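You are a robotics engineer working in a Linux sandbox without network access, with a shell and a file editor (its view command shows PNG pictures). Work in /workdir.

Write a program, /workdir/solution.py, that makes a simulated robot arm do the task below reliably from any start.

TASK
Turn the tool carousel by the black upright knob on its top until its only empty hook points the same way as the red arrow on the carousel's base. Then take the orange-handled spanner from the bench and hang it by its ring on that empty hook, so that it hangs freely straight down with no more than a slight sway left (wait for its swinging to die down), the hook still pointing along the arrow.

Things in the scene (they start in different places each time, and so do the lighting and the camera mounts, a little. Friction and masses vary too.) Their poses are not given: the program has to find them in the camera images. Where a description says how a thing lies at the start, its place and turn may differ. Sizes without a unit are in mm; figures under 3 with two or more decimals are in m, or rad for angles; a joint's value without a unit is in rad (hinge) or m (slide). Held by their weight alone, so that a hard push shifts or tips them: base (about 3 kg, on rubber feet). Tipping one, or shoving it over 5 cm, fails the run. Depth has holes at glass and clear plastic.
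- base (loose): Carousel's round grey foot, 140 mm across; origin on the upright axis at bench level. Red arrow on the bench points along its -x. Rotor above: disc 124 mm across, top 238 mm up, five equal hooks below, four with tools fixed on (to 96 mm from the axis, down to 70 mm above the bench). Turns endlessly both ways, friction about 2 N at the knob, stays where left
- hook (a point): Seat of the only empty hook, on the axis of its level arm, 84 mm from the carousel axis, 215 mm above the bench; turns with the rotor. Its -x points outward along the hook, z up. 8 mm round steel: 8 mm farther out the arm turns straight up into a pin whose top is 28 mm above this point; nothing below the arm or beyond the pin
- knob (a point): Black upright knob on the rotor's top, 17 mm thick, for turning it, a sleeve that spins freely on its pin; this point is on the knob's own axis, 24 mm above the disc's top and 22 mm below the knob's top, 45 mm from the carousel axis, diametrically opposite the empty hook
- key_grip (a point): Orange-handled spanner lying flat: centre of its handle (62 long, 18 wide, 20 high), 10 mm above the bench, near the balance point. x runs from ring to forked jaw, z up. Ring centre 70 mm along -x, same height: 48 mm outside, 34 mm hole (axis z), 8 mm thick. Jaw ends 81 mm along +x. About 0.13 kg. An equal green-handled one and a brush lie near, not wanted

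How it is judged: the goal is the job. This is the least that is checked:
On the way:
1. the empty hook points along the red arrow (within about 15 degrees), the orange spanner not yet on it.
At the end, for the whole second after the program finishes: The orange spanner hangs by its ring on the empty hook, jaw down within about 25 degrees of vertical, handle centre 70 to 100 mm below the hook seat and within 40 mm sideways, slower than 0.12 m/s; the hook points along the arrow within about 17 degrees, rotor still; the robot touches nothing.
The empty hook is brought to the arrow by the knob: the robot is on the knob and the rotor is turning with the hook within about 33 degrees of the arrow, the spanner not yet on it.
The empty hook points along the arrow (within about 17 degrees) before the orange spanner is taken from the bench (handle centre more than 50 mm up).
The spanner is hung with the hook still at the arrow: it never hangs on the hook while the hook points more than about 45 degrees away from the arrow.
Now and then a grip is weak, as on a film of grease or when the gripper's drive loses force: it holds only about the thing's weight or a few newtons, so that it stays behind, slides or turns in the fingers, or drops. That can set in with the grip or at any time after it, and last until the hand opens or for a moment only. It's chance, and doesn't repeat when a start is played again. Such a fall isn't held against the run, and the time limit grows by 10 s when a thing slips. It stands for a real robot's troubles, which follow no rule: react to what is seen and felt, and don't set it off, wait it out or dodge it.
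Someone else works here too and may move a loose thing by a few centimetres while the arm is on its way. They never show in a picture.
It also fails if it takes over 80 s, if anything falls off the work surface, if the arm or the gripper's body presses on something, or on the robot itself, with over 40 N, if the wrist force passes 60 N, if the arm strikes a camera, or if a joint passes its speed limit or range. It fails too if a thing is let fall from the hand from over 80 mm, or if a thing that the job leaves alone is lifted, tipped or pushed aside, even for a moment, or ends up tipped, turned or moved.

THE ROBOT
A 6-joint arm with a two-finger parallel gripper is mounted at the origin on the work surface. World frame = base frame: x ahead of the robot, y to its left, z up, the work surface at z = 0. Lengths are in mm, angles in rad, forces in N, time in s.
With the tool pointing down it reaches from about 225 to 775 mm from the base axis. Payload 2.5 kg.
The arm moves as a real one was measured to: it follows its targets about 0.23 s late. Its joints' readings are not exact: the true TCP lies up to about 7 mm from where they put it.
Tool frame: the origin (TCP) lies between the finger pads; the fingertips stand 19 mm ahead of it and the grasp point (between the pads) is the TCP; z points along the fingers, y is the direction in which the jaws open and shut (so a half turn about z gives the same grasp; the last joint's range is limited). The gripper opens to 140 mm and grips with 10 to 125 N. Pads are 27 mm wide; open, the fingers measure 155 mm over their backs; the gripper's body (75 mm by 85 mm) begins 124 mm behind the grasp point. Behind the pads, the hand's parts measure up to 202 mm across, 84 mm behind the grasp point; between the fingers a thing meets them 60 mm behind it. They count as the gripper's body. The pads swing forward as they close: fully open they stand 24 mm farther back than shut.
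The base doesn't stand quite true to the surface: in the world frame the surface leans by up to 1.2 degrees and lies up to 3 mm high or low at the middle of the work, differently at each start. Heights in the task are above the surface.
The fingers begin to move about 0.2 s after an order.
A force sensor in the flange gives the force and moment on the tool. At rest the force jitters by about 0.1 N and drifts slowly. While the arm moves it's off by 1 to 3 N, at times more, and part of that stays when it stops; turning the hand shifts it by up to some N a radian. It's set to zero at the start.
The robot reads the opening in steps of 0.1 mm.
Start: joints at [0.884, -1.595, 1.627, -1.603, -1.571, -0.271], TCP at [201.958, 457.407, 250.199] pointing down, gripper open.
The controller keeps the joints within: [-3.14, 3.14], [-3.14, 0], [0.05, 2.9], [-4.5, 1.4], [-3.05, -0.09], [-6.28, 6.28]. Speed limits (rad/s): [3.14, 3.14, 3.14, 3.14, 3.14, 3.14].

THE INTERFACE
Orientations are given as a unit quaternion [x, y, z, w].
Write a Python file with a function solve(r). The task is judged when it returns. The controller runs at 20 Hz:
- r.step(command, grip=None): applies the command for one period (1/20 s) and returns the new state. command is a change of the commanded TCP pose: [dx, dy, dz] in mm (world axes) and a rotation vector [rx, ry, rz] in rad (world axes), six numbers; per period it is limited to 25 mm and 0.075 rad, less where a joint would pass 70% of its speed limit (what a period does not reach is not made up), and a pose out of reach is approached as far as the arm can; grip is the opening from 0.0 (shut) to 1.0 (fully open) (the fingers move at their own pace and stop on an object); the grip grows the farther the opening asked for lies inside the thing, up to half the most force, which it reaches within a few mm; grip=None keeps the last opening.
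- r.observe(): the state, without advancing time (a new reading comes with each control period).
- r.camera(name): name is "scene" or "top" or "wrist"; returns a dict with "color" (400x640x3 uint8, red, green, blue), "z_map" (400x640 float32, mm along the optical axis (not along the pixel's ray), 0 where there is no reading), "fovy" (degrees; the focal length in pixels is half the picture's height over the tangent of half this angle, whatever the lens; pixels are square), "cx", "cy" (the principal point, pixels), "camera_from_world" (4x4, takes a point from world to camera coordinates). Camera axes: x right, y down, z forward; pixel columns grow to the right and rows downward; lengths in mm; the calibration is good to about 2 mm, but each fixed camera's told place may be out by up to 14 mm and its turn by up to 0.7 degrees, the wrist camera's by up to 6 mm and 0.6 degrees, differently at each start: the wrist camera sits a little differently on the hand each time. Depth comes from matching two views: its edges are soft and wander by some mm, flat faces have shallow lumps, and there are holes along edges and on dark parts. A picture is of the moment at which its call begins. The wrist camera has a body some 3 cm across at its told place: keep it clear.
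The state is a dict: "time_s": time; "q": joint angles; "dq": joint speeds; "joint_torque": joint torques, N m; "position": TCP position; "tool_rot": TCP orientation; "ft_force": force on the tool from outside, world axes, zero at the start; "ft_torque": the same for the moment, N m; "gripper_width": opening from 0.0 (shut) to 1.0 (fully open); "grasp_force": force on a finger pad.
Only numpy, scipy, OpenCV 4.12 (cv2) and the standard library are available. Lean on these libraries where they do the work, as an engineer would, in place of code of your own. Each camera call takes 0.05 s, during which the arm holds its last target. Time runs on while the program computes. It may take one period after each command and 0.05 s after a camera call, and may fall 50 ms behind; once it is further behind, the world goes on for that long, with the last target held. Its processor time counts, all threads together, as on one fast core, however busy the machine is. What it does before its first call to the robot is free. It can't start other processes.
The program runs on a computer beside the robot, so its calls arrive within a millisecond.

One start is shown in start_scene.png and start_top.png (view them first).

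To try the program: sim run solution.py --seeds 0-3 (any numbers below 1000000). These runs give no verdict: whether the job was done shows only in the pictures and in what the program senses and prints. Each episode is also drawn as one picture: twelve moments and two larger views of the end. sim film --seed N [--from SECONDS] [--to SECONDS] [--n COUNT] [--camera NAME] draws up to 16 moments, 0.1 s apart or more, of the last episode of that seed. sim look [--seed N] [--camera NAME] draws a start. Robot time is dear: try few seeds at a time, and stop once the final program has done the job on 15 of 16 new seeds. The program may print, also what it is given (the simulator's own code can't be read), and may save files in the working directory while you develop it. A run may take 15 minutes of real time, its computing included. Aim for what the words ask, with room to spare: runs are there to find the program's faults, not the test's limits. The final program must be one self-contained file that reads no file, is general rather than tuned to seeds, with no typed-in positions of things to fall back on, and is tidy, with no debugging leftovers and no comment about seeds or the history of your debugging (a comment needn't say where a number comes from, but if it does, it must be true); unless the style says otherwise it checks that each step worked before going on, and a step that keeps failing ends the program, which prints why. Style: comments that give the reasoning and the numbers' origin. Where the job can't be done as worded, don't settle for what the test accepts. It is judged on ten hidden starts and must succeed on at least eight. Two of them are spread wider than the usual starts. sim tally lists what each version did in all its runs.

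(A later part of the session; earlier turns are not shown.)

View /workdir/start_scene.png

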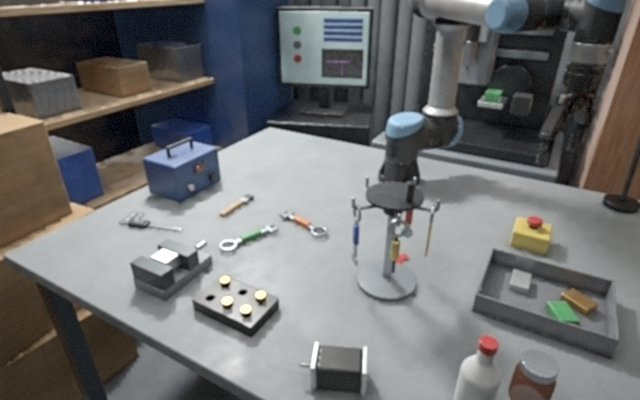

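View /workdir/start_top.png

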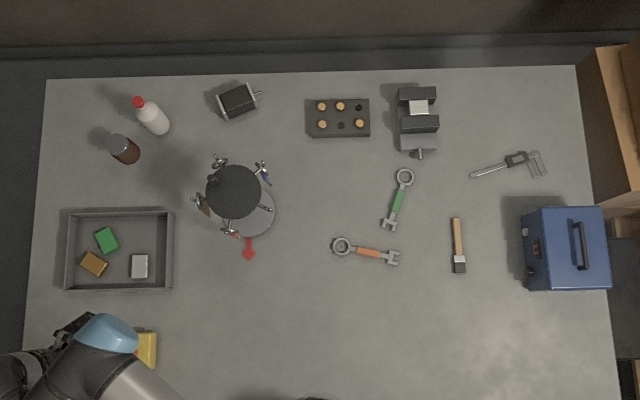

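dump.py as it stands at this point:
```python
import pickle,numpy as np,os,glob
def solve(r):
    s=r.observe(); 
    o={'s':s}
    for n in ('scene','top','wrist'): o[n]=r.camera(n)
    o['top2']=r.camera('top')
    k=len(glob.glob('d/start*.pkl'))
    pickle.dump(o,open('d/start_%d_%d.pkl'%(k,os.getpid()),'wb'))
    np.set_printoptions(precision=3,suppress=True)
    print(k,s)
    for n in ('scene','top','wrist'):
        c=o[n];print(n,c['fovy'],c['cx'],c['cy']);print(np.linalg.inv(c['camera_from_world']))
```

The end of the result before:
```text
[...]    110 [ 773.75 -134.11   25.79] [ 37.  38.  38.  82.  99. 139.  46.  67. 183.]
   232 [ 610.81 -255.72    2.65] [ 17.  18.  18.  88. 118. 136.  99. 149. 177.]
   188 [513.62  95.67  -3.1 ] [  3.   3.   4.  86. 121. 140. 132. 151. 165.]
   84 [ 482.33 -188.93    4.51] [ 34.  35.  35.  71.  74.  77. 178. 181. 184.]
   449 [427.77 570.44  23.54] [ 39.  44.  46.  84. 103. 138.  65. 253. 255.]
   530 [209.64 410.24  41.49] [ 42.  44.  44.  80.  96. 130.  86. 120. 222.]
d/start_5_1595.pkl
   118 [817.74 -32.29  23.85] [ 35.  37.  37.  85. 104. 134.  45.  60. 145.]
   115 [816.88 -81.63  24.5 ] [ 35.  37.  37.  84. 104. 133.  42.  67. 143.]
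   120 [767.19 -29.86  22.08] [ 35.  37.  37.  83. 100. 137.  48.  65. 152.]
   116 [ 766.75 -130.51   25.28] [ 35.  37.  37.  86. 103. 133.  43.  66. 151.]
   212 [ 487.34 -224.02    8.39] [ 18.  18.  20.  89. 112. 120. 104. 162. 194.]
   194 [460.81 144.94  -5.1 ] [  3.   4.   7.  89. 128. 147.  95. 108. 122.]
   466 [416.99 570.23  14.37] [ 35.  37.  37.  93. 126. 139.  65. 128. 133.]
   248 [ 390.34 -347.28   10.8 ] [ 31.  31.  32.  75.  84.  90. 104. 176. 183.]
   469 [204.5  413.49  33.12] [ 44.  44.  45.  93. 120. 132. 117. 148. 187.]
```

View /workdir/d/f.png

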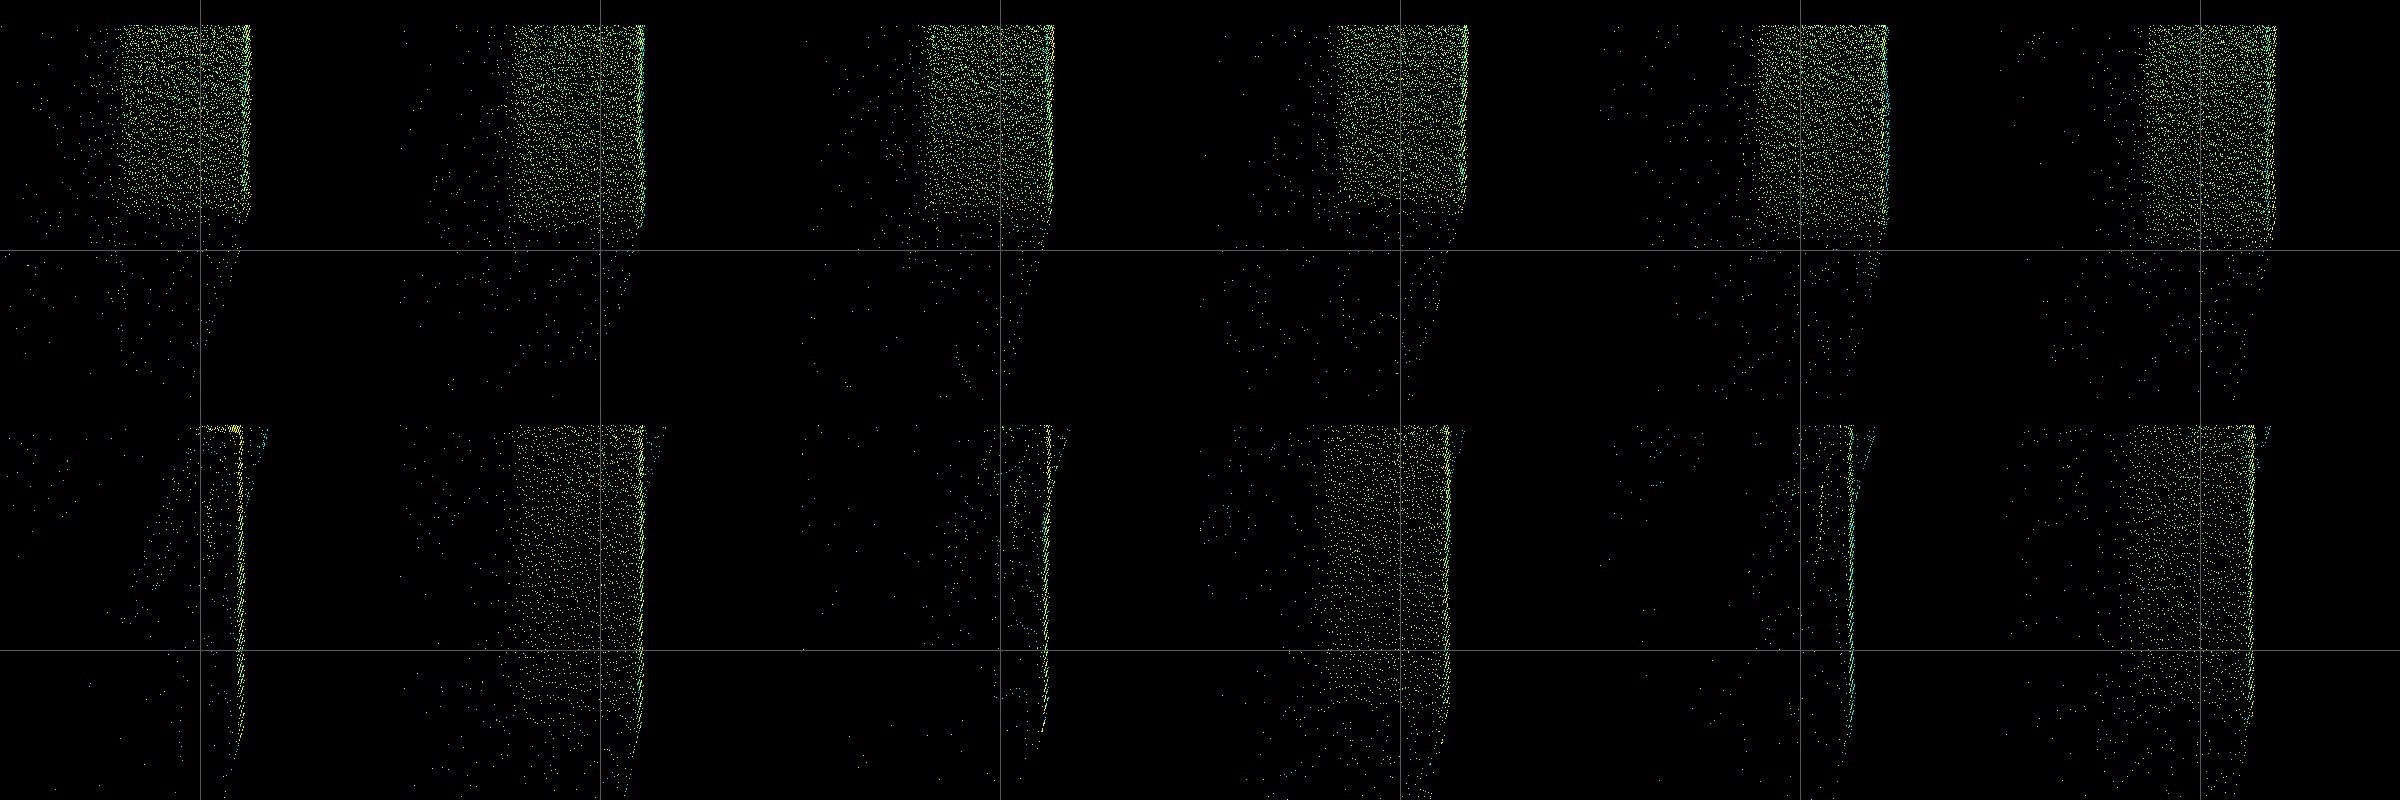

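```bash
cd /workdir; cat > solution.py <<'E'
"""Turn the tool carousel by its knob until the empty hook is at the arrow, then hang the
orange spanner on that hook.

The top camera only says roughly where things are. Whatever is touched is measured with the
wrist camera just beforehand, after that camera has been calibrated on the finger pads.

The hook faces the robot, and a level hand that close to the base would fold the arm into
itself. So the spanner is gripped with the hand leaning far over its ring: it can then be held
upright on the hook with the hand still pointing steeply down, and is let go almost without a
swing. If it lies where that grip is impossible, it is first moved to a free place.

Units are mm, rad, N and s. A hand pose is [x, y, z, yaw, lean]: yaw is the heading of the
tool's x axis (the camera's side) and lean swings the fingers from straight down towards that
heading. The jaw axis is always level.
"""
from collections import namedtuple

import cv2
import numpy as np
from scipy import ndimage
from scipy.optimize import least_squares
from scipy.spatial.transform import Rotation

DEG = np.pi / 180
PERIOD = 0.05
TIME_LIMIT = 80.0
UP = np.array([0.0, 0.0, 1.0])

# Carousel, from the task's description.
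DISC_RADIUS, DISC_TOP = 62.0, 238.0
KNOB_RADIUS, KNOB_HEIGHT, KNOB_THICKNESS = 45.0, 46.0, 17.0
PIN_RADIUS, ARM_HEIGHT = 92.0, 215.0
ROTOR_RADIUS, TOOLS_BOTTOM, FOOT_RADIUS = 96.0, 70.0, 70.0
# Spanner, from the description.
HANDLE_LENGTH, HANDLE_WIDTH, HANDLE_HEIGHT = 62.0, 18.0, 20.0
RING_OFFSET, HOLE_RADIUS, RING_MID_RADIUS = 70.0, 17.0, 20.5
# Hand, from the description; the camera's place in the tool frame is as the robot tells it.
FULL_OPENING, TIP_AHEAD, OPEN_TIP_AHEAD, PAD_HALF_WIDTH = 140.0, 19.0, -5.0, 13.5
CAMERA_ON_TOOL = np.array([68.0, -17.5, -204.0])
# Link lengths of a UR5e with this hand; they reproduce the start pose to 0.2 mm.
SHOULDER, UPPER_ARM, FOREARM, SIDESTEP, WRIST, HAND = 163.0, 425.0, 392.0, 134.0, 100.0, 325.0

# With the elbow bent no further than this, a capsule model of the arm keeps its wrist about
# 50 mm from its shoulder in the hanging posture.
ELBOW_MAX = 2.70
# Lean of the hand over the ring at the grip; it is also the hand's pitch below level when the
# spanner is upright, and 50 degrees keeps within ELBOW_MAX for a carousel 510 mm out.
GRIP_LEAN = 50 * DEG
# Slant from upright at which the ring goes over the pin. Upright, the 34 mm hole would clear
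# the 32 mm tall hook by 1 mm; slanted like this it has 6 mm or more all round.
THREAD_SLANT = 50 * DEG
OPENING = 46.0          # 14 mm to spare on each side of the handle or the knob
HIGH = 335.0            # TCP height at which the fingertips pass 30 mm over the knob

Rotor = namedtuple("Rotor", "centre up radius")     # centre of the disc's top, axis direction
Spanner = namedtuple("Spanner", "centre heading")   # handle centre, bearing of the ring
Hold = namedtuple("Hold", "ring lean")              # ring centre in the tool frame, grip lean


class Failure(Exception):
    """A step kept failing, so the program ends."""


class Setback(Exception):
    """A step failed in a way that another try can mend."""


# ---------------------------------------------------------------- geometry

def wrap(angle):
    return (angle + np.pi) % (2 * np.pi) - np.pi


def along(angle):
    """Level unit vector(s) with this bearing."""
    return np.stack([np.cos(angle), np.sin(angle), np.zeros_like(angle)], -1)


def bearing(vector):
    return np.arctan2(vector[..., 1], vector[..., 0])


def make_pose(position, yaw, lean=0.0):
    return np.r_[position, yaw, lean]


def shifted(pose, offset):
    return make_pose(pose[:3] + offset, *pose[3:])


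def tool_axes(pose):
    """Rotation matrix (or matrices) of the tool frame."""
    ahead, lean = along(pose[..., 3]), pose[..., 4, None]
    x = ahead * np.cos(lean) + UP * np.sin(lean)
    z = ahead * np.sin(lean) - UP * np.cos(lean)
    return np.stack([x, np.cross(z, x), z], -1)


def ring_direction(lean):
    """Direction from handle to ring in the tool frame, for a grip with this lean."""
    return np.array([np.cos(lean), 0.0, -np.sin(lean)])


def arm_posture(poses):
    """Closed-form inverse kinematics of poses (n, 5) on the branch the arm starts in.

    Returns the joint angles, whether each pose is comfortably reachable, and points (n, k, 3)
    along the wrist and forearm. The controller does its own kinematics; these only serve to
    vet poses and to pace moves.
    """
    axes = tool_axes(poses)
    x, z = axes[..., 0], axes[..., 2]
    wrist = poses[:, :3] - HAND * z
    distance = np.hypot(wrist[:, 0], wrist[:, 1])
    q1 = bearing(wrist) - np.arcsin(np.minimum(SIDESTEP / distance, 1))
    out, side = along(q1), along(q1 + np.pi / 2)
    q5 = -np.arccos((z * side).sum(1))
    link = np.cross(z, side) / -np.sin(q5)[:, None]
    bend = wrist - WRIST * link
    reach, rise = (bend * out).sum(1), bend[:, 2] - SHOULDER
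    cos_elbow = (reach**2 + rise**2 - UPPER_ARM**2 - FOREARM**2) / (2 * UPPER_ARM * FOREARM)
    q3 = np.arccos(np.clip(cos_elbow, -1, 1))
    q2 = -np.arctan2(rise, reach) - np.arctan2(FOREARM * np.sin(q3),
                                               UPPER_ARM + FOREARM * np.cos(q3))
    q4 = -np.pi / 2 - np.arctan2(link[:, 2], (link * out).sum(1)) - q2 - q3
    q6 = np.arctan2((x * np.cross(z, link)).sum(1), (x * link).sum(1))
    # The controller's ranges less a margin, and away from the stretched-out singularities.
    reachable = ((distance > SIDESTEP + 25) & (q2 > -3.0) & (q2 < -0.15) & (q3 > 0.45)
                 & (q3 < ELBOW_MAX) & (q4 > -4.35) & (q4 < 1.25) & (q5 > -2.8) & (q5 < -0.35))
    elbow = SHOULDER * UP + UPPER_ARM * (out * np.cos(q2)[:, None] - UP * np.sin(q2)[:, None])
    forearm_end = bend - SIDESTEP * side
    points = [wrist, bend, (bend + forearm_end) / 2]
    points += [forearm_end + (elbow - forearm_end) * share for share in (0, 0.2, 0.4)]
    return np.stack([q1, q2, q3, q4, q5, q6], 1), reachable, np.stack(points, 1)


def hand_spheres(opening, hold=None):
    """Spheres (x, y, z, radius) in the tool frame that cover the hand and what it holds."""
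    half = opening / 2
    spheres = [(0, 0, z, 52) for z in (-150, -195, -240, -285)] + [(*CAMERA_ON_TOOL, 32)]
    for side in (-1, 1):
        spheres += [(x, side * (half + 4), z, 6) for x in (-8, 8) for z in (12, -3, -18)]
        spheres += [(0, side * (half + 10), -35, 16), (0, side * (half + 20), -65, 20),
                    (0, side * (35 + opening / 3), -100, 24)]
    if hold is not None:
        spheres += [(*(hold.ring - back * ring_direction(hold.lean)), radius)
                    for back, radius in ((0, 24), (45, 12), (90, 12), (132, 24))]
    return np.array(spheres, float)


def densify(waypoints):
    """Straight pieces through the waypoints, in steps of at most about 10 mm or 0.05 rad."""
    pieces = [waypoints[0][None]]
    for a, b in zip(waypoints[:-1], waypoints[1:]):
        count = int(max(np.linalg.norm((b - a)[:3]) / 10, np.abs(b - a)[3:].max() / 0.05)) + 1
        pieces.append(np.linspace(a, b, count + 1)[1:])
    return np.vstack(pieces)


# ---------------------------------------------------------------- vision

class View:
    """One picture as world points, with their heights above the bench and their colours."""

    def __init__(self, shot, correction=np.zeros(3)):
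        self.depth, self.colour = shot["z_map"], shot["color"]
        rows, columns = self.depth.shape
        self.focal = rows / 2 / np.tan(shot["fovy"] * DEG / 2)
        self.principal = np.array([shot["cx"], shot["cy"]])
        world_from_camera = np.linalg.inv(shot["camera_from_world"])
        self.axes, self.eye = world_from_camera[:3, :3], world_from_camera[:3, 3] + correction
        rays = np.ones((rows, columns, 3), np.float32)
        rays[..., 0] = (np.arange(columns) - shot["cx"]) / self.focal
        rays[..., 1] = (np.arange(rows)[:, None] - shot["cy"]) / self.focal
        self.points = cv2.transform(rays * self.depth[..., None], np.c_[self.axes, self.eye])
        self.valid = self.depth > 0
        # Depth is smeared across edges; "solid" leaves out the points that float there.
        box = np.ones((3, 3), np.uint8)
        nearest = cv2.erode(np.where(self.valid, self.depth, np.float32(1e5)), box)
        self.solid = self.valid & (cv2.dilate(self.depth, box) - nearest < 0.04 * self.depth)
        self._fit_bench()

    def _fit_bench(self):
        """Fit the bench in this very picture, so that the camera's own tilt error cancels."""
        points = self.points[::6, ::6].reshape(-1, 3).astype(float)
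        usable = self.valid[::6, ::6].ravel() & (np.abs(points[:, :2]).max(1) < 900)
        design = np.c_[points[:, :2], np.ones(len(points))]
        plane = np.zeros(3)
        for band in (45, 20, 10, 5, 3):
            bench = usable & (np.abs(points[:, 2] - design @ plane) < band)
            if bench.sum() < 100:
                raise Setback("too little of the bench is in the picture")
            plane = np.linalg.lstsq(design[bench], points[bench, 2], rcond=None)[0]
        self.plane = plane
        self.up = np.r_[-plane[:2], 1] / np.linalg.norm(np.r_[plane[:2], 1])
        self.height = self.points @ self.up.astype(np.float32) - np.float32(plane[2] * self.up[2])
        # The bench is grey, which takes the light's tint out of the hues.
        grey = np.median(self.colour[::6, ::6].reshape(-1, 3)[bench], 0) + 1.0
        balanced = cv2.transform(self.colour, np.diag(grey.mean() / grey))
        hsv = cv2.cvtColor(balanced, cv2.COLOR_RGB2HSV)
        hue, vivid = hsv[..., 0], self.valid & (hsv[..., 1] > 85) & (hsv[..., 2] > 35)
        # Hues seen, in OpenCV's 2 degree units: arrow 2, handle 10, brush 16, brass 18.
        self.orange = vivid & (hue >= 6) & (hue <= 13)
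        self.red = vivid & ((hue <= 5) | (hue >= 172))

    def bench_z(self, point):
        return self.plane @ np.r_[point[:2], 1]

    def heights_behind(self, points):
        """Height measured in the pixels these world points fall on; NaN where there is none."""
        local = (points - self.eye) @ self.axes
        u, v = np.rint(local[:, :2] / local[:, 2:] * self.focal + self.principal).astype(int).T
        inside = (u >= 0) & (u < self.depth.shape[1]) & (v >= 0) & (v < self.depth.shape[0])
        u, v = u * inside, v * inside
        return np.where(inside & self.valid[v, u], self.height[v, u], np.nan)


def blobs(mask, least):
    """Masks of the connected regions with at least this many pixels, largest first."""
    _, labels, stats, _ = cv2.connectedComponentsWithStats(mask.astype(np.uint8))
    areas = stats[1:, cv2.CC_STAT_AREA]
    return [labels == i + 1 for i in np.argsort(-areas) if areas[i] >= least]


def wrist_camera_error(view, pose):
    """Shift (tool frame) that puts the fully open pads, as seen, where they really are."""
    points = (view.points[view.solid] - pose[:3]) @ tool_axes(pose)
    points = points[(points[:, 2] > -35) & (points[:, 2] < 20)]
    corners = []
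    for side in (-1, 1):
        pad = points[np.abs(points[:, 1] - side * FULL_OPENING / 2) < 15]
        if len(pad) < 200:
            raise Failure("the finger pads are not visible in the wrist camera")
        # The inner face is the lower half of what is seen of a finger; the rest is its side.
        edge = np.percentile(pad[:, 0], 97)
        face = pad[(pad[:, 0] < edge - 4) & (pad[:, 0] > edge - 22)]
        corners.append([edge, np.median(face[:, 1]), np.percentile(face[:, 2], 97)])
    # The percentile and the dropped edge pixels end the pads early: over six starts, by 2 mm.
    return np.array([PAD_HALF_WIDTH, 0, OPEN_TIP_AHEAD - 2.0]) - np.mean(corners, 0)


def find_disc_roughly(view):
    """Centre of the round patch at the disc's height that best has the disc's size."""
    pixel = (view.eye[2] - DISC_TOP) / view.focal
    level = view.valid & (np.abs(view.height - DISC_TOP - 15) < 35)
    level = cv2.morphologyEx(level.astype(np.uint8), cv2.MORPH_CLOSE, np.ones((3, 3), np.uint8))
    inside = cv2.distanceTransform(level, cv2.DIST_L2, 5) * pixel
    for core in blobs(inside > 0.65 * DISC_RADIUS, 1):
        centre = np.median(view.points[core & view.valid], 0).astype(float)
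        if inside[core].max() < 1.25 * DISC_RADIUS and 250 < np.hypot(*centre[:2]) < 900:
            return centre
    raise Failure("no carousel in the top camera's picture")


def find_rotor(view, guess):
    """Fit a circle to the part of the disc's rim that the wrist camera sees."""
    near = view.valid & (np.abs(view.points[..., 0] - guess[0]) < 160)
    near &= np.abs(view.points[..., 1] - guess[1]) < 160
    level = view.height[near & view.solid & (np.abs(view.height - DISC_TOP) < 8)]
    if len(level) < 500:
        raise Setback("the carousel's disc is not in view")
    top = np.median(level)
    flat = (near & (np.abs(view.height - top) < 3)).astype(np.uint8)
    # Closing fills depth holes; opening removes the pins and rings at the same height.
    disc = cv2.morphologyEx(flat, cv2.MORPH_CLOSE, np.ones((3, 3), np.uint8))
    disc = cv2.morphologyEx(disc, cv2.MORPH_OPEN,
                            cv2.getStructuringElement(cv2.MORPH_ELLIPSE, (21, 21)))
    # The outline is true rim only where something lower, and nothing higher, lies beside it.
    box = np.ones((7, 7), np.uint8)
    higher = cv2.dilate((view.valid & (view.height > top + 10)).astype(np.uint8), box)
    lower = cv2.dilate((view.valid & (view.height < top - 12)).astype(np.uint8), box)
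    outline = disc > cv2.erode(disc, np.ones((3, 3), np.uint8))
    rim = view.points[outline & (flat > 0) & (lower > higher)].astype(float)
    if len(rim) < 60:
        raise Setback("too little of the disc's rim is in view")

    def misfit(centre):
        return np.linalg.norm(rim[:, :2] - centre, axis=1) - DISC_RADIUS

    centre = view.points[(disc & flat) > 0][:, :2].mean(0).astype(float)
    for scale in (8.0, 1.0):
        centre = least_squares(misfit, centre, loss="cauchy", f_scale=scale).x
    if np.mean(np.abs(misfit(centre)) < 2.5) < 0.6:
        raise Setback("the disc's rim does not fit a circle")
    return Rotor(np.r_[centre, view.bench_z(centre) + top], view.up, np.median(misfit(centre)))


def rotor_frame(view, rotor, mask):
    """Masked points relative to the disc: level offsets from the axis, and height over it."""
    offsets = view.points[mask] - rotor.centre
    heights = offsets @ rotor.up
    return (offsets - heights[:, None] * rotor.up)[:, :2], heights


def find_knob(view, rotor):
    """Bearing of the knob from the axis, by the middle of its top face."""
    offsets, _ = rotor_frame(view, rotor,
                             view.valid & (np.abs(view.height - DISC_TOP - KNOB_HEIGHT) < 5))
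    offsets = offsets[np.abs(np.linalg.norm(offsets, axis=1) - KNOB_RADIUS) < 13]
    if len(offsets) < 30:
        raise Setback("the knob is not in view")
    offsets = offsets[np.linalg.norm(offsets - np.median(offsets, 0), axis=1) < 14]
    return bearing(np.percentile(offsets, [5, 95], axis=0).mean(0))


def find_hook(view, rotor, expected):
    """Bearing of the hook near the expected bearing, which must be bare."""
    offsets, heights = rotor_frame(view, rotor, view.solid & (view.height > ARM_HEIGHT - 20))
    radii, turns = np.linalg.norm(offsets, axis=1), wrap(bearing(offsets) - expected)
    hook = (radii > 68) & (radii < 100) & (np.abs(turns) < 30 * DEG) & (heights < 10)
    if hook.sum() < 25:
        raise Setback("the empty hook is not in view")
    turn = np.median(turns[hook])
    if np.mean(np.abs(turns[hook] - turn) * radii[hook] > 9) > 0.25:
        raise Setback("the hook at the arrow is not empty")
    return wrap(expected + turn)


def find_arrow(view, rotor):
    """Bearing of the red arrow from the carousel's axis."""
    offsets, _ = rotor_frame(view, rotor, view.red & (view.height < 12))
    radii = np.linalg.norm(offsets, axis=1)
    offsets = offsets[(radii > FOOT_RADIUS) & (radii < 170)]
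    if len(offsets) < 60:
        raise Setback("the arrow is not in view")
    return bearing(np.median(offsets, 0))


def find_lying_spanner(view):
    """The orange handle on the bench and which end the ring is at, or None."""
    mask = view.orange & (view.height > 4) & (view.height < 55)
    mask = cv2.morphologyEx(mask.astype(np.uint8), cv2.MORPH_CLOSE, np.ones((3, 3), np.uint8))
    found = []
    for blob in blobs(mask, 60):
        points = view.points[blob & view.valid]
        heights = view.height[blob & view.valid]
        top = np.percentile(heights, 75)
        centre, sides, turn = cv2.minAreaRect(points[heights > top - 9, :2])
        if not (abs(max(sides) - HANDLE_LENGTH) < 12 and abs(min(sides) - HANDLE_WIDTH) < 10):
            continue
        centre = np.r_[centre, view.bench_z(centre) + max(top - HANDLE_HEIGHT / 2, 10)]
        axis = turn * DEG + (np.pi / 2 if sides[1] > sides[0] else 0)
        # The ring's far arc lies 83 to 90 mm out, past the 81 mm at which the jaw ends.
        evidence = []
        for heading in (axis, axis + np.pi):
            arc = RING_MID_RADIUS * along(heading + np.linspace(-0.8, 0.8, 21))
            seen = view.heights_behind(centre + RING_OFFSET * along(heading) + arc + 4 * UP)
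            seen = seen[seen < top + 10]
            # A hidden end counts as halfway between ring (top 6 mm under the handle's) and none.
            evidence.append(-np.abs(seen - (top - 6)).mean() if len(seen) > 6 else -7.0)
        found.append((max(evidence), Spanner(centre, wrap(axis + np.pi * np.argmax(evidence)))))
    return max(found, key=lambda item: item[0])[1] if found else None


def find_held_spanner(view, pose, expected):
    """Fit the ring (a torus) and the handle (a box) in the tool frame; None if not there."""
    close = view.solid & (view.depth < 260)
    points = (view.points[close] - pose[:3]) @ tool_axes(pose)
    orange = view.orange[close]

    def spanner_frame(cloud, fit):
        """Coordinates from the ring's centre: away from the handle, sideways, along the hole."""
        axis = ring_direction(fit[3])
        return (cloud - fit[:3]) @ np.c_[axis, [0, 1, 0], np.cross(axis, [0, 1, 0])]

    def ring_misfit(fit):
        local = spanner_frame(ring, fit)
        return np.hypot(np.hypot(local[:, 0], local[:, 1]) - RING_MID_RADIUS, local[:, 2]) - 4

    def misfit(fit):
        outside = np.abs(spanner_frame(handle, fit) + [RING_OFFSET, 0, 0])
        outside -= np.array([HANDLE_LENGTH, HANDLE_WIDTH, HANDLE_HEIGHT]) / 2
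        return np.r_[ring_misfit(fit), outside.max(1)]

    fit = np.r_[expected.ring, expected.lean]
    for reach, scale in ((18, 4.0), (6, 1.0)):
        local = spanner_frame(points, fit)
        on_ring = (np.hypot(local[:, 0], local[:, 1]) < 24 + reach) & (local[:, 0] > -16)
        ring = points[on_ring & (np.abs(local[:, 2]) < 4 + reach) & ~orange][::6]
        handle = points[orange & (np.abs(points[:, 1]) < 14)][::10]
        if len(ring) < 60 or len(handle) < 15:
            return None
        fit = least_squares(misfit, fit, loss="soft_l1", f_scale=scale, x_scale=[1, 1, 1, 0.02],
                            max_nfev=12).x
    if np.mean(np.abs(ring_misfit(fit)) < 2) < 0.75:
        return None
    return Hold(fit[:3], fit[3])


def find_hanging_handle(view, rotor, hook):
    """Middle of the orange handle if it is where a spanner on the hook has it, else None."""
    seat = rotor.centre + 84 * along(hook) + (ARM_HEIGHT - DISC_TOP) * rotor.up
    offsets = view.points[view.orange & view.solid] - seat
    offsets = offsets[(np.hypot(offsets[:, 0], offsets[:, 1]) < 50)
                      & (offsets[:, 2] < -40) & (offsets[:, 2] > -125)]
    return offsets.mean(0) if len(offsets) > 100 else None


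# ---------------------------------------------------------------- obstacles

class Surroundings:
    """A height map of the clutter; the carousel is kept apart, as it may be moved."""

    CELL, CORNER, SHAPE = 4.0, np.array([-100.0, -800.0]), (300, 400)
    LEVELS = (7, 15, 25, 45, 70, 110, 160, 210)

    def __init__(self):
        self.heights = np.zeros(self.SHAPE, np.float32)
        self.distances = None

    def _cells(self, points):
        cells = ((points[..., :2] - self.CORNER) / self.CELL).astype(int)
        return tuple(np.moveaxis(np.clip(cells, 0, np.array(self.SHAPE) - 1), -1, 0))

    def update(self, view, carousel, spanner):
        """Take over what this view shows, less the robot, the carousel and the spanner."""
        mask = view.solid & (view.depth > 260) & (np.abs(view.height - 90) < 120)
        points, heights = view.points[mask], view.height[mask]
        other = np.hypot(points[:, 0], points[:, 1]) > 200
        other &= np.linalg.norm(points[:, :2] - carousel[:2], axis=1) > ROTOR_RADIUS + 14
        if spanner is not None:
            offsets = points - spanner.centre
            other &= ((np.abs(offsets @ along(spanner.heading) - 6) > 96)
                      | (np.abs(offsets @ along(spanner.heading + np.pi / 2)) > 31))
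        seen = np.full(self.SHAPE, -1, np.float32)
        np.maximum.at(seen, self._cells(points), np.maximum(heights * other, 0))
        self.heights = np.where(seen >= 0, seen, self.heights)
        cleaned = cv2.medianBlur(self.heights, 3)
        self.distances = [self.CELL * cv2.distanceTransform((cleaned < low).astype(np.uint8),
                                                            cv2.DIST_L2, 5)
                          for low in self.LEVELS[:-1]]

    def free_radius(self, points):
        return self.distances[0][self._cells(points)]

    def clearance(self, poses, spheres, rotor):
        """Least gap between the robot and anything at each pose; -1000 if out of reach."""
        _, reachable, arm = arm_posture(poses)
        hand = poses[:, None, :3] + np.einsum("nij,kj->nki", tool_axes(poses), spheres[:, :3])
        centres = np.concatenate([hand, arm], 1)
        radii = np.r_[spheres[:, 3], np.full(arm.shape[1], 60.0)]
        height = centres[..., 2] - (rotor.centre[2] - DISC_TOP)
        cells = self._cells(centres)
        gaps = [np.hypot(distance[cells], np.maximum(height - top, 0))
                for distance, top in zip(self.distances, self.LEVELS[1:])]
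        from_axis = np.linalg.norm(centres[..., :2] - rotor.centre[:2], axis=-1)
        for radius, bottom, top in ((FOOT_RADIUS, 0, 12), (15, 0, DISC_TOP),
                                    (ROTOR_RADIUS, TOOLS_BOTTOM, DISC_TOP + 5),
                                    (KNOB_RADIUS + 9, DISC_TOP, DISC_TOP + KNOB_HEIGHT)):
            gaps.append(np.hypot(np.maximum(from_axis - radius, 0),
                                 height - np.clip(height, bottom, top)))
        return np.where(reachable, (np.min(gaps, 0) - radii).min(1), -1000.0)


# ---------------------------------------------------------------- motion

class Arm:
    """Keeps the commanded pose and feeds the controller steps that it will not clip."""

    def __init__(self, robot):
        self.robot, self.state = robot, robot.observe()
        self.pose = self.measured_pose(0.0)
        self.position = np.array(self.state["position"], float)
        self.rotation = Rotation.from_quat(self.state["tool_rot"])
        self.opening = FULL_OPENING

    @property
    def time(self):
        return self.state["time_s"]

    @property
    def width(self):
        return self.state["gripper_width"] * FULL_OPENING

    def measured_pose(self, near_yaw):
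        axes = Rotation.from_quat(self.state["tool_rot"]).as_matrix()
        yaw = near_yaw + wrap(bearing(axes[:, 1]) + np.pi / 2 - near_yaw)
        return make_pose(self.state["position"], yaw, np.arctan2(axes[2, 0], -axes[2, 2]))

    def step(self, pose):
        rotation = Rotation.from_matrix(tool_axes(pose))
        command = np.r_[pose[:3] - self.position, (rotation * self.rotation.inv()).as_rotvec()]
        self.state = self.robot.step(command, self.opening / FULL_OPENING)
        self.pose, self.position, self.rotation = pose, pose[:3], rotation

    def wait(self, seconds):
        for _ in range(round(seconds / PERIOD)):
            self.step(self.pose)

    def move(self, waypoints, speed=330.0, turn_speed=1.3, force_limit=25.0, settle=0.6,
             watch=None):
        """Follow the waypoints and wait until within `settle` mm of the last.

        Returns False if the force changed by more than force_limit; the arm then stops where
        it is. `watch` is called every period and may raise a Setback.
        """
        path = densify([self.pose, *waypoints])
        steps = np.abs(np.diff(path, axis=0))
        joint_steps = np.abs(wrap(np.diff(arm_posture(path)[0], axis=0))).max(1)
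        # 1.7 rad/s stays under the 2.2 rad/s at which the controller drops part of a step.
        clock = np.r_[0, np.cumsum(np.max([np.linalg.norm(steps[:, :3], axis=1) / speed,
                                           np.linalg.norm(steps[:, 3:], axis=1) / turn_speed,
                                           joint_steps / 1.7], 0) + 1e-6)]
        # A moving average over 0.25 s gives gentle starts, corners and stops.
        ticks = np.arange(-1, clock[-1] / PERIOD + 3) * PERIOD
        targets = np.stack([np.interp(ticks, clock, column) for column in path.T], 1)
        targets = ndimage.uniform_filter1d(targets, 5, axis=0, mode="nearest")

        force, start = np.array(self.state["ft_force"]), self.measured_pose(self.pose[3])
        for tick in range(len(targets) + 20):
            self.step(targets[min(tick, len(targets) - 1)])
            actual = self.measured_pose(self.pose[3])
            # Turning the hand shifted the force reading by up to 11 N per radian in trials.
            allowance = 14 * min(np.linalg.norm((actual - start)[3:]), 2.0)
            if np.linalg.norm(self.state["ft_force"] - force) > force_limit + allowance:
                self.stop()
                return False
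            if watch:
                watch()
            lag = np.linalg.norm((actual - self.pose) * [1, 1, 1, 200, 200])
            if tick >= len(targets) - 1 and lag < settle:
                break
        return True

    def stop(self):
        """Pull the target, which runs 0.23 s ahead, back to where the arm is."""
        here = self.measured_pose(self.pose[3])
        count = int(np.abs((here - self.pose) / [14, 14, 14, 0.05, 0.05]).max()) + 1
        for pose in np.linspace(self.pose, here, count + 1)[1:]:
            self.step(pose)
        self.wait(0.5)
        # Start afresh from the reading, in case the controller has clipped a step.
        self.pose = self.measured_pose(self.pose[3])
        self.position, self.rotation = self.pose[:3], Rotation.from_quat(self.state["tool_rot"])

    def set_fingers(self, opening):
        """Order an opening and wait until the fingers have stopped."""
        self.opening = opening
        self.wait(0.3)
        for _ in range(30):
            before = self.width
            self.wait(0.1)
            if abs(self.width - before) < 0.25:
                break


# ---------------------------------------------------------------- the job

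class Job:
    def __init__(self, robot):
        self.robot, self.arm = robot, Arm(robot)
        self.camera_error = np.zeros(3)
        self.camera_error = wrist_camera_error(self.look(), self.arm.pose)
        self.home = self.arm.pose.copy()
        self.surroundings = Surroundings()
        view = View(robot.camera("top"))
        self.rotor = Rotor(find_disc_roughly(view), view.up, 0)
        self.spanner = find_lying_spanner(view)
        self.surroundings.update(view, self.rotor.centre, self.spanner)
        # Bearings from the carousel's axis. The first look is from the robot's side.
        self.arrow, self.hook = bearing(-self.rotor.centre), None
        self.view = None
        self.hold = None

    def say(self, text):
        print(f"{self.arm.time:5.1f} s  {text}")

    def look(self):
        self.arm.state = self.robot.observe()
        self.view_pose = self.arm.measured_pose(self.arm.pose[3])
        self.view = View(self.robot.camera("wrist"), tool_axes(self.view_pose) @ self.camera_error)
        return self.view

    def clearance(self, poses, opening=OPENING, hold=None):
        return self.surroundings.clearance(np.atleast_2d(poses), hand_spheres(opening, hold),
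                                           self.rotor)

    def travel(self, goal, **options):
        """Go to a pose by the shortest of a few simple routes that keeps clear of things."""
        start, opening = self.arm.pose, max(self.arm.opening, self.arm.width)
        routes = [[goal]]
        for height in (0, 130, 200, 280, HIGH + 30, HIGH + 90):
            for berth in (0, 60, 130):
                corners = []
                for pose in (start, goal):
                    away = along(bearing(pose[:3] - self.rotor.centre))
                    corners.append(shifted(pose, berth * away + max(height - pose[2], 0) * UP))
                # The second route does its turning first, the third last.
                routes += [[*corners, goal], [make_pose(corners[0][:3], *goal[3:]), goal],
                           [corners[0], make_pose(corners[1][:3], *goal[3:] * [1, 0]), goal]]
        routes.sort(key=lambda route: np.linalg.norm(
            np.diff([start, *route], axis=0) * [1, 1, 1, 250, 250], axis=1).sum())
        # 30 mm covers the corners that the lagging arm cuts; the ends may be tighter.
        ends = self.clearance([start, goal], opening, self.hold)
        best, best_spare = None, -np.inf
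        for route in routes:
            path = densify([start, *route])[::2]
            wanted = 30.0
            for end, gap in zip((start, goal), ends):
                distance = np.linalg.norm((path - end) * [1, 1, 1, 100, 100], axis=1)
                wanted = np.minimum(wanted, gap - 2 + 0.15 * distance)
            spare = (self.clearance(path, opening, self.hold) - wanted).min()
            if spare > best_spare:
                best, best_spare = route, spare
            if spare >= 0:
                break
        if best_spare < -15 or ends[1] < -15:
            raise Setback("no clear route")
        if not self.arm.move(best, watch=self.feel_grip if self.hold else None, **options):
            raise Setback("the arm met something on its way")

    # ------------------------------------------------------------ carousel

    def on_rotor(self, angle, radius, height):
        """World point at this bearing and radius from the axis, and height above the bench."""
        out = along(angle)
        out = out - (out @ self.rotor.up) * self.rotor.up
        return self.rotor.centre + radius * out + (height - DISC_TOP) * self.rotor.up

    def measure_rotor(self):
        """Find the disc in a new picture; returns how far it is from where it was."""
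        before = self.rotor.centre
        self.rotor = find_rotor(self.look(), before)
        return np.linalg.norm((self.rotor.centre - before)[:2])

    def survey(self):
        """Measure axis, arrow and hook from above; returns the turn the rotor still needs."""
        self.arm.opening = FULL_OPENING
        # From 100 mm outside the axis the arrow shows past the disc. Further tries go round.
        for swing in (0, 0, 60 * DEG, -60 * DEG, 120 * DEG, -120 * DEG, np.pi):
            side = self.arrow + swing
            try:
                self.travel(make_pose(self.on_rotor(side, 100, HIGH + 10), wrap(side + np.pi),
                                      20 * DEG))
                self.measure_rotor()
                self.hook = wrap(find_knob(self.view, self.rotor) + np.pi)
                self.arrow = find_arrow(self.view, self.rotor)
            except Setback as reason:
                self.say(f"survey: {reason}")
                continue
            self.surroundings.update(self.view, self.rotor.centre, find_lying_spanner(self.view))
            return wrap(self.arrow - self.hook)
        raise Failure("could not measure the carousel")

    def turn_rotor(self):
        """Take the knob and carry it round the axis until the hook is at the arrow.

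        The hand turns with the rotor, its jaws facing along the knob's path. The rotor then
        gives way to the closing jaws, and is pushed by a pad's face even if the grip is weak.
        The camera meanwhile stays over the disc.
        """
        def knob_pose(hook, height):
            return make_pose(self.on_rotor(hook + np.pi, KNOB_RADIUS, height), hook)

        self.arm.opening = OPENING
        self.travel(knob_pose(self.hook, HIGH), settle=1.5)
        # Come down in stages, looking again at each: the carousel may have been moved.
        # The last height puts the fingertips 14 mm over the disc, 9 mm over the pins.
        for height in (HIGH - 22, DISC_TOP + 14 + TIP_AHEAD):
            moved = self.measure_rotor()
            self.hook = self.hook + wrap(find_knob(self.view, self.rotor) + np.pi - self.hook)
            if moved > 12:
                raise Setback("the carousel has been moved")
            if not self.arm.move([knob_pose(self.hook, height)], speed=70, force_limit=7):
                self.arm.move([shifted(self.arm.pose, 45 * UP)], speed=100)
                raise Setback("the fingers landed on something")
        try:
            if self.measure_rotor() > 4:
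                raise Setback("the carousel has been moved")
            self.pinch_knob()
            turn = wrap(self.arrow - self.hook)
            arc = self.hook + np.linspace(0, turn, int(abs(turn) / 0.05) + 2)
            if not self.arm.move([knob_pose(hook, height) for hook in arc], turn_speed=0.9,
                                 force_limit=9):
                raise Setback("the knob resists")
        finally:
            self.arm.set_fingers(OPENING)
            self.arm.move([shifted(self.arm.pose, (HIGH - height) * UP)], speed=200, settle=10)

    def pinch_knob(self):
        """Close only until the pads touch the knob.

        About 8 N sideways at the knob would rock the carousel (30 N of weight, 70 mm foot,
        262 mm up). A light grip lets the knob slide along the pads before that.
        """
        self.arm.set_fingers(KNOB_THICKNESS + 3)
        while self.arm.state["grasp_force"] < 1.0:
            if self.arm.opening < KNOB_THICKNESS - 4:
                if self.arm.width < KNOB_THICKNESS - 3:
                    raise Setback("the knob is not between the fingers")
                break
            self.arm.opening -= 0.15
            self.arm.wait(PERIOD)

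    def align_hook(self, tolerance):
        for _ in range(5):
            error = self.survey()
            self.say(f"the hook is {error / DEG:.1f} degrees from the arrow")
            if abs(error) < tolerance:
                return
            try:
                self.turn_rotor()
                tolerance = max(tolerance, 5 * DEG)
            except Setback as reason:
                self.say(f"turning: {reason}")
        raise Failure("could not bring the hook to the arrow")

    # ------------------------------------------------------------ picking up

    def locate_spanner(self):
        """Find the spanner in the last picture, or else look where it was last known."""
        def found(view):
            spanner = find_lying_spanner(view)
            if spanner is not None:
                self.spanner = spanner
                self.surroundings.update(view, self.rotor.centre, spanner)
            return spanner is not None

        def found_from_above(point):
            # The camera is 68 mm ahead of the TCP and looks back; keep it off the carousel.
            away = along(bearing(point - self.rotor.centre))
            yaw = bearing(point)
            spot = point + 60 * away - 30 * along(yaw)
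            self.arm.opening = FULL_OPENING
            self.travel(make_pose(np.r_[spot[:2], HIGH - 35], yaw, 10 * DEG))
            return found(self.look())

        if found(self.view) or self.spanner and found_from_above(self.spanner.centre):
            return
        self.travel(self.home)
        for camera in ("top", "scene"):
            spanner = find_lying_spanner(View(self.robot.camera(camera)))
            if spanner and found_from_above(spanner.centre):
                return
        raise Setback("the orange spanner is not to be seen on the bench")

    @staticmethod
    def grip_pose(spanner, lean, flip=False):
        """Hand pose on the handle, the pads' lowest corner 3 mm above the handle's underside.

        With flip the camera is on the jaw's side, which serves only for moving the spanner.
        """
        yaw = wrap(spanner.heading + np.pi * flip)
        corner_drop = TIP_AHEAD * np.cos(lean) + PAD_HALF_WIDTH * abs(np.sin(lean))
        # The part of a leaning pad that overlaps the handle is centred some 4 mm behind the TCP.
        position = spanner.centre + 5 * np.sin(lean) * along(yaw)
        return make_pose(position + (corner_drop + 3 - HANDLE_HEIGHT / 2) * UP, yaw, -lean)

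    @staticmethod
    def backed_off(grip):
        """Back along the fingers, which keeps the spanner in view, and a little higher."""
        return shifted(grip, -40 * tool_axes(grip)[:, 2] + 20 * UP)

    def grip_clearance(self, grip):
        return self.clearance(np.linspace(grip, self.backed_off(grip), 4)).min()

    def choose_grip(self):
        """The hanging grip if there is room for it, else the roomiest grip that will move it."""
        if self.grip_clearance(self.grip_pose(self.spanner, GRIP_LEAN)) > 8:
            return GRIP_LEAN, False

        def merit(choice):
            grip = self.grip_pose(self.spanner, *choice)
            return min(self.grip_clearance(grip), 20) - 8 * abs(choice[0]) - abs(grip[3])

        choice = max(((lean * DEG, flip) for lean in (0, 20, -20, 35, -35, 49, -49)
                      for flip in (False, True)), key=merit)
        if self.grip_clearance(self.grip_pose(self.spanner, *choice)) < -2:
            raise Setback("there is no room to grip the spanner where it lies")
        return choice

    def pick(self):
        """Grip the spanner and raise it a little; returns whether it is the hanging grip."""
        for _ in range(4):
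            lean, flip = self.choose_grip()
            planned = self.grip_pose(self.spanner, lean, flip)
            self.arm.opening = OPENING
            self.travel(self.backed_off(planned))
            spanner = find_lying_spanner(self.look())
            if spanner is None:
                raise Setback("the spanner is no longer where it was")
            self.spanner = spanner
            grip = self.grip_pose(spanner, lean, flip)
            grip[3] = planned[3] + wrap(grip[3] - planned[3])
            if np.linalg.norm((grip - planned)[:3]) < 14 and abs(grip[3] - planned[3]) < 0.2:
                break
            self.say("the spanner is not where it was expected")
            self.surroundings.update(self.view, self.rotor.centre, spanner)
        else:
            raise Setback("the spanner does not stay put")

        # Slow for the last 22 mm, where a fingertip could land on the handle or the bench.
        if not (self.arm.move([shifted(grip, 22 * UP)], speed=110, force_limit=10, settle=3)
                and self.arm.move([grip], speed=40, force_limit=8)):
            self.arm.move([self.backed_off(grip)], speed=100)
            raise Setback("the fingers landed on something")
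        self.arm.set_fingers(0.0)
        ring = spanner.centre + RING_OFFSET * along(spanner.heading)
        self.hold = Hold((ring - grip[:3]) @ tool_axes(grip), np.pi + lean if flip else lean)
        self.grip = grip
        self.feel_grip()
        self.arm.move([shifted(grip, 35 * UP)], speed=120, settle=2, watch=self.feel_grip)
        return lean == GRIP_LEAN

    def feel_grip(self):
        if self.arm.width < HANDLE_WIDTH - 5:
            self.hold = None
            self.arm.stop()
            raise Setback("the spanner is not between the fingers")

    def check_hold(self, slack):
        """Measure the spanner in the hand, in the last picture; it must not have crept."""
        hold = find_held_spanner(self.view, self.view_pose, self.hold)
        if hold is None or np.linalg.norm(hold.ring - self.hold.ring) > slack:
            raise Setback("the spanner has slipped in the fingers")
        self.hold = hold

    def lay_down(self):
        """Lay the held spanner on free bench, so that the hanging grip can then be taken."""
        def laying_pose(spanner):
            """The pose that has the spanner level at this place, just as it was picked up."""
            yaw = wrap(spanner.heading + self.grip[3] - self.spanner.heading)
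            pose = make_pose(spanner.centre, yaw, self.grip[4])
            offset = (self.grip[:3] - self.spanner.centre) @ tool_axes(self.grip)
            return shifted(pose, tool_axes(pose) @ offset)

        here = self.arm.pose
        grid = np.mgrid[250:651:25, -400:401:25, 0:360:30].reshape(3, -1).T.astype(float)
        centres, headings = np.c_[grid[:, :2], np.zeros(len(grid))], wrap(grid[:, 2] * DEG)
        centres[:, 2] = np.c_[grid[:, :2], np.ones(len(grid))] @ self.view.plane + 10
        outline = centres[:, None] + along(headings)[:, None] * np.c_[[-70, -20, 30, 80]]
        free = self.surroundings.free_radius(outline).min(1) > 55
        free &= np.linalg.norm((outline - self.rotor.centre)[..., :2], axis=2).min(1) > 160
        # Prefer short carries, and little turning both now and on the way to the hook.
        held_heading = self.spanner.heading + here[3] - self.grip[3]
        cost = (np.linalg.norm(centres[:, :2] - here[:2], axis=1)
                + 70 * np.abs(wrap(headings - held_heading))
                + 70 * np.abs(wrap(headings - self.arrow - np.pi)))
        for index in np.flatnonzero(free)[np.argsort(cost[free])]:
            place = Spanner(centres[index], headings[index])
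            pose = laying_pose(place)
            # The hanging grip must stay possible if the spanner lands 15 degrees askew.
            if self.grip_clearance(pose) > 20 and all(
                    self.grip_clearance(self.grip_pose(Spanner(place.centre, place.heading + skew),
                                                       GRIP_LEAN)) > 25 for skew in (-0.26, 0.26)):
                break
        else:
            raise Failure("no free place to lay the spanner down")
        pose[3] = here[3] + wrap(pose[3] - here[3]) if abs(pose[3]) > 2.3 else pose[3]
        self.travel(shifted(pose, 45 * UP), settle=2)
        # The view from here has the bench's height to about a millimetre.
        pose[2] += self.look().bench_z(place.centre) + 10 - place.centre[2]
        self.arm.move([shifted(pose, 1.0 * UP)], speed=45, force_limit=6)
        self.arm.set_fingers(OPENING)
        self.hold, self.spanner = None, place
        self.arm.move([self.backed_off(self.arm.pose)], speed=150)
        self.look()

    # ------------------------------------------------------------ hanging

    def ring_pose(self, radius, height, slant, aside=0.0):
        """Hand pose that puts the top of the ring's hole at this radius and height on the
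        hook's side, with the spanner slanting from upright, its jaw away from the carousel."""
        pose = make_pose(np.zeros(3), wrap(self.hook + np.pi), np.pi / 2 - self.hold.lean - slant)
        hole_top = self.hold.ring + HOLE_RADIUS * ring_direction(self.hold.lean)
        target = self.on_rotor(self.hook, radius, height) + aside * along(self.hook + np.pi / 2)
        return shifted(pose, target - tool_axes(pose) @ hole_top)

    def hang(self):
        self.look()
        self.check_hold(slack=10)
        # Look from 60 mm to the side, so that the ring does not hide the hook.
        self.travel(self.ring_pose(110, 325, 22 * DEG, aside=60))
        moved = self.measure_rotor()
        self.check_hold(slack=2.5)
        self.hook = find_hook(self.view, self.rotor, self.hook)
        if moved > 12:
            self.arrow = find_arrow(self.view, self.rotor)
        if abs(wrap(self.hook - self.arrow)) > 10 * DEG:
            raise Setback("the hook has left the arrow")

        # The ring's top goes down midway between the disc's rim (62) and the pin (88 to 96).
        gap = 78.5
        if not self.arm.move([self.ring_pose(gap, 272, THREAD_SLANT)], speed=150,
                             watch=self.feel_grip):
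            raise Setback("the arm met something on its way")
        rotor = self.rotor
        if self.measure_rotor() > 5:
            raise Setback("the carousel has been moved")
        self.rotor = rotor
        self.check_hold(slack=2.5)
        above = self.ring_pose(gap, 272, THREAD_SLANT)
        if not self.arm.move([above, self.ring_pose(gap, 232, THREAD_SLANT)], speed=45,
                             force_limit=5, settle=1.5):
            self.arm.move([above], speed=80)
            raise Setback("the ring did not go over the pin")

        # Swing upright about the ring's top, as far as the elbow allows, then set it down on
        # the hook's arm (top at 219), just short of the seat so as not to rub on the pin.
        slants = np.arange(0, THREAD_SLANT, DEG)
        seats = np.array([self.ring_pose(83, ARM_HEIGHT + 4, slant) for slant in slants])
        last = np.argmax(arm_posture(seats)[1])
        swing = [self.ring_pose(gap + 3 * share, 232 - 6 * share,
                                THREAD_SLANT + (slants[last] - THREAD_SLANT) * share)
                 for share in np.linspace(0, 1, 12)]
        if self.arm.move(swing, turn_speed=0.7, force_limit=8):
            self.arm.move([seats[last]], speed=10, force_limit=3.5, settle=0.3)
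        self.let_go()

    def let_go(self):
        """Open beside the hook and back out to where the hanging spanner can be watched."""
        self.arm.set_fingers(OPENING)
        self.hold = None
        pose = self.arm.pose
        clear = make_pose(pose[:3] + 35 * along(self.hook) + 20 * UP, pose[3],
                          min(pose[4], 25 * DEG))
        watch = make_pose(self.on_rotor(self.hook, 175, 190), pose[3], 22 * DEG)
        self.arm.move([clear, watch], speed=120)

    def wait_until_still(self):
        """Watch the handle until it sways by under 1.5 mm (1 degree) either way."""
        track = []
        while True:
            handle = find_hanging_handle(self.look(), self.rotor, self.hook)
            if handle is None:
                raise Setback("the spanner is not on the hook")
            track.append((self.arm.time, *handle[:2]))
            # 1 s is more than a whole swing of a pendulum this short.
            recent = np.array([row[1:] for row in track if row[0] > self.arm.time - 1.0])
            sway = np.ptp(recent, axis=0).max() / 2
            if self.arm.time - track[0][0] > 1.0 and (sway < 1.5 or self.arm.time > TIME_LIMIT - 3):
                return sway

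    # ------------------------------------------------------------ sequence

    def recover(self):
        """After a setback: put down what is held and get the hand clear of the bench."""
        if self.hold is not None:
            try:
                self.lay_down()
                return
            except Setback as reason:
                self.say(f"laying down: {reason}")
        self.arm.set_fingers(OPENING)
        self.hold = None
        self.arm.move([shifted(self.arm.pose, max(70 - self.arm.pose[2], 0) * UP)], speed=150)
        self.look()

    def run(self):
        self.align_hook(tolerance=1 * DEG)
        near_carousel = False
        for _ in range(7):
            try:
                if near_carousel:
                    near_carousel = False
                    self.align_hook(tolerance=8 * DEG)
                self.locate_spanner()
                if not self.pick():
                    self.say("moving the spanner to where it can be gripped for hanging")
                    self.lay_down()
                    continue
                self.say("the spanner is in the hand")
                near_carousel = True
                self.hang()
                sway = self.wait_until_still()
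            except Setback as reason:
                self.say(f"setback: {reason}")
                self.recover()
                continue
            self.say(f"done: the spanner hangs, swaying by {sway:.1f} mm")
            return
        raise Failure("could not hang the spanner")


def solve(r):
    try:
        Job(r).run()
    except (Failure, Setback) as reason:
        print(f"Giving up: {reason}")
E
cat > off.py <<'E'
import pickle,glob,numpy as np,time
import solution as S
from solution import *
np.set_printoptions(precision=2,suppress=True,linewidth=160)
def mp(s):
    a=Arm.__new__(Arm);a.state=s;return a.measured_pose(0)
for f in sorted(glob.glob('d/start*.pkl')):
    o=pickle.load(open(f,'rb'));p=mp(o['s']);t=time.time();v=View(o['top']);t=time.time()-t
    print(wrist_camera_error(View(o['wrist']),p),find_disc_roughly(v),find_lying_spanner(v),find_lying_spanner(View(o['scene'])),t)
print(arm_posture(p[None])[:2],o['s']['q'])
for f in sorted(glob.glob('d/ex1*')):
    log,tr=pickle.load(open(f,'rb'));e=wrist_camera_error(View(log[1][2]),mp(log[1][1]));g=find_disc_roughly(View(log[0][2]));print(f,e,g)
    print(max(abs(wrap(arm_posture(mp(s)[None])[0][0]-s['q'])).max() for s in tr))
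    for n,s,c in log[2:]:
        v=View(c,tool_axes(mp(s))@e);print(n,v.plane*[1000,1000,1],find_lying_spanner(v),end=' ')
        try:
            ro=find_rotor(v,g);print(ro.centre,ro.centre[2]-v.bench_z(ro.centre),round(ro.radius,2),end=' ')
            for fn in(find_knob,find_arrow,lambda v,ro:find_hook(v,ro,find_knob(v,ro)+np.pi)):
                try:print(round(fn(v,ro)/DEG,1),end=' ')
                except Setback as x:print('-',end=' ')
        except Setback as x:print(x,end='')
        print()
E
python3 off.py
```

```text
[ 3.98 -1.9   3.75] [546.5  149.93 247.33] Spanner(centre=array([640.19,  11.72,  17.72]), heading=np.float64(1.4254966545651548)) Spanner(centre=array([624.22,  13.93,  22.5 ]), heading=np.float64(1.479141773667056)) 0.23140597343444824
[ 5.02 -1.49  1.03] [523.75  29.65 250.39] Spanner(centre=array([ 506.16, -176.8 ,   19.44]), heading=np.float64(-2.536763869476606)) Spanner(centre=array([ 492.41, -165.5 ,   -6.21]), heading=np.float64(-2.5521277123843005)) 0.015053749084472656
[3.24 3.74 3.09] [603.56 105.62 232.92] Spanner(centre=array([ 483.28, -118.94,    4.04]), heading=np.float64(-2.227486244974769)) Spanner(centre=array([ 502.3 , -137.92,   -1.31]), heading=np.float64(-2.247199695732835)) 0.011930465698242188
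[ 0.61 -0.41  5.62] [656.48 135.62 245.98] Spanner(centre=array([ 389.46, -199.13,   13.54]), heading=np.float64(-1.1343925745000725)) Spanner(centre=array([ 394.75, -187.44,    1.05]), heading=np.float64(-1.1455251870678502)) 0.01379251480102539
[-3.65 -1.82  0.52] [616.43  96.53 231.89] Spanner(centre=array([ 609.45, -254.76,   -1.74]), heading=np.float64(-3.1352825862305407)) Spanner(centre=array([ 617.53, -263.31,   12.53]), heading=np.float64(-3.140578733352136)) 0.01173710823059082
[-0.79 -0.4  -1.72] [566.74 138.82 229.46] Spanner(centre=array([ 488.3 , -222.3 ,    3.55]), heading=np.float64(-0.693834490641807)) None 0.014002323150634766
(array([[ 0.88, -1.59,  1.63, -1.6 , -1.57, -0.27]]), array([ True])) [ 0.88 -1.59  1.63 -1.6  -1.57 -0.27]
d/ex1_525.pkl [ 5.03 -1.39  1.59] [525.56  29.94 250.31]
0.014103374666269541
car [-5.02 16.02 -6.65] Spanner(centre=array([ 492.45, -176.54,   -1.95]), heading=np.float64(-2.5289326445541462)) [512.69  28.28 230.14] 238.90809631347656 -1.64 -157.4 - 23.3 
shut [-5.   15.89 -6.63] Spanner(centre=array([ 492.76, -176.54,   -1.9 ]), heading=np.float64(-2.5389731613379087)) [512.79  28.34 230.14] 238.88633728027344 -1.54 -157.6 - 23.4 
car40 [-5.02 15.84 -6.47] Spanner(centre=array([ 492.63, -176.15,   -1.73]), heading=np.float64(-2.503189264455923)) [512.05  28.95 230.33] 238.90908813476562 -0.92 -156.4 - 22.6 
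prehang [-4.64 16.96 -6.84] None [515.14  30.41 230.11] 238.81900024414062 0.03 - 178.7 - 
watch [-2.39 17.08 -7.06] Spanner(centre=array([ 496.32, -176.05,   -1.25]), heading=np.float64(-2.514143977862881)) too little of the disc's rim is in view
key [-2.29 18.35 -6.63] Spanner(centre=array([ 491.87, -174.94,   -0.86]), heading=np.float64(-2.52724579831969)) too little of the disc's rim is in view
d/ex1_547.pkl [ 4.06 -1.99  4.27] [546.98 149.67 246.35]
0.0013703656997714475
car [-12.11  23.9   -0.9 ] Spanner(centre=array([628.72,  21.11,   1.99]), heading=np.float64(1.4043482260327265)) [536.31 150.34 234.46] 238.26182556152344 -1.69 -103.8 173.9 75.7 
shut [-12.09  23.84  -0.92] Spanner(centre=array([628.92,  21.4 ,   2.  ]), heading=np.float64(1.4324166123416164)) [536.34 150.5  234.47] 238.29183959960938 -1.68 -103.9 174.0 75.9 
car40 [-12.48  24.01  -0.46] Spanner(centre=array([629.29,  20.37,   2.45]), heading=np.float64(1.4140011197198277)) [535.13 151.22 234.79] 238.29544067382812 -1.0 -100.1 - 74.5 
prehang [-10.71  25.73  -2.24] None [537.63 153.68 234.03] 238.07223510742188 0.01 - 176.7 - 
watch [-13.05  15.61  -0.33] None too little of the disc's rim is in view
key [-11.21  25.51   1.39] Spanner(centre=array([627.83,  17.06,   4.85]), heading=np.float64(1.4258726929110734)) too little of the disc's rim is in view
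d/ex1_604.pkl [3.1  3.72 2.67] [603.57 105.44 232.71]
0.001708420713268488
car [-28.59   6.09   6.35] Spanner(centre=array([ 494.09, -135.36,    1.4 ]), heading=np.float64(-2.205719164121115)) [611.98  92.11 227.98] 238.57208251953125 -1.45 155.0 - -22.9 
shut [-28.73   5.99   6.43] Spanner(centre=array([ 493.86, -134.47,    1.44]), heading=np.float64(-2.2265307693546763)) [611.93  92.89 228.  ] 238.59634399414062 -1.49 156.0 - -23.2 
car40 [-29.01   6.11   6.92] Spanner(centre=array([ 494.  , -135.49,    1.76]), heading=np.float64(-2.203189493980677)) [611.95  91.58 228.31] 238.58489990234375 -1.24 155.0 - -22.7 
prehang [-28.58   7.23   5.6 ] Spanner(centre=array([ 493.5 , -134.21,    0.52]), heading=np.float64(-2.2040538894914885)) the carousel's disc is not in view
watch [-28.8   -0.28   6.28] Spanner(centre=array([ 496.22, -136.58,    2.02]), heading=np.float64(-2.174708717176988)) the carousel's disc is not in view
key [-27.55   6.98   8.01] None too little of the disc's rim is in view
```

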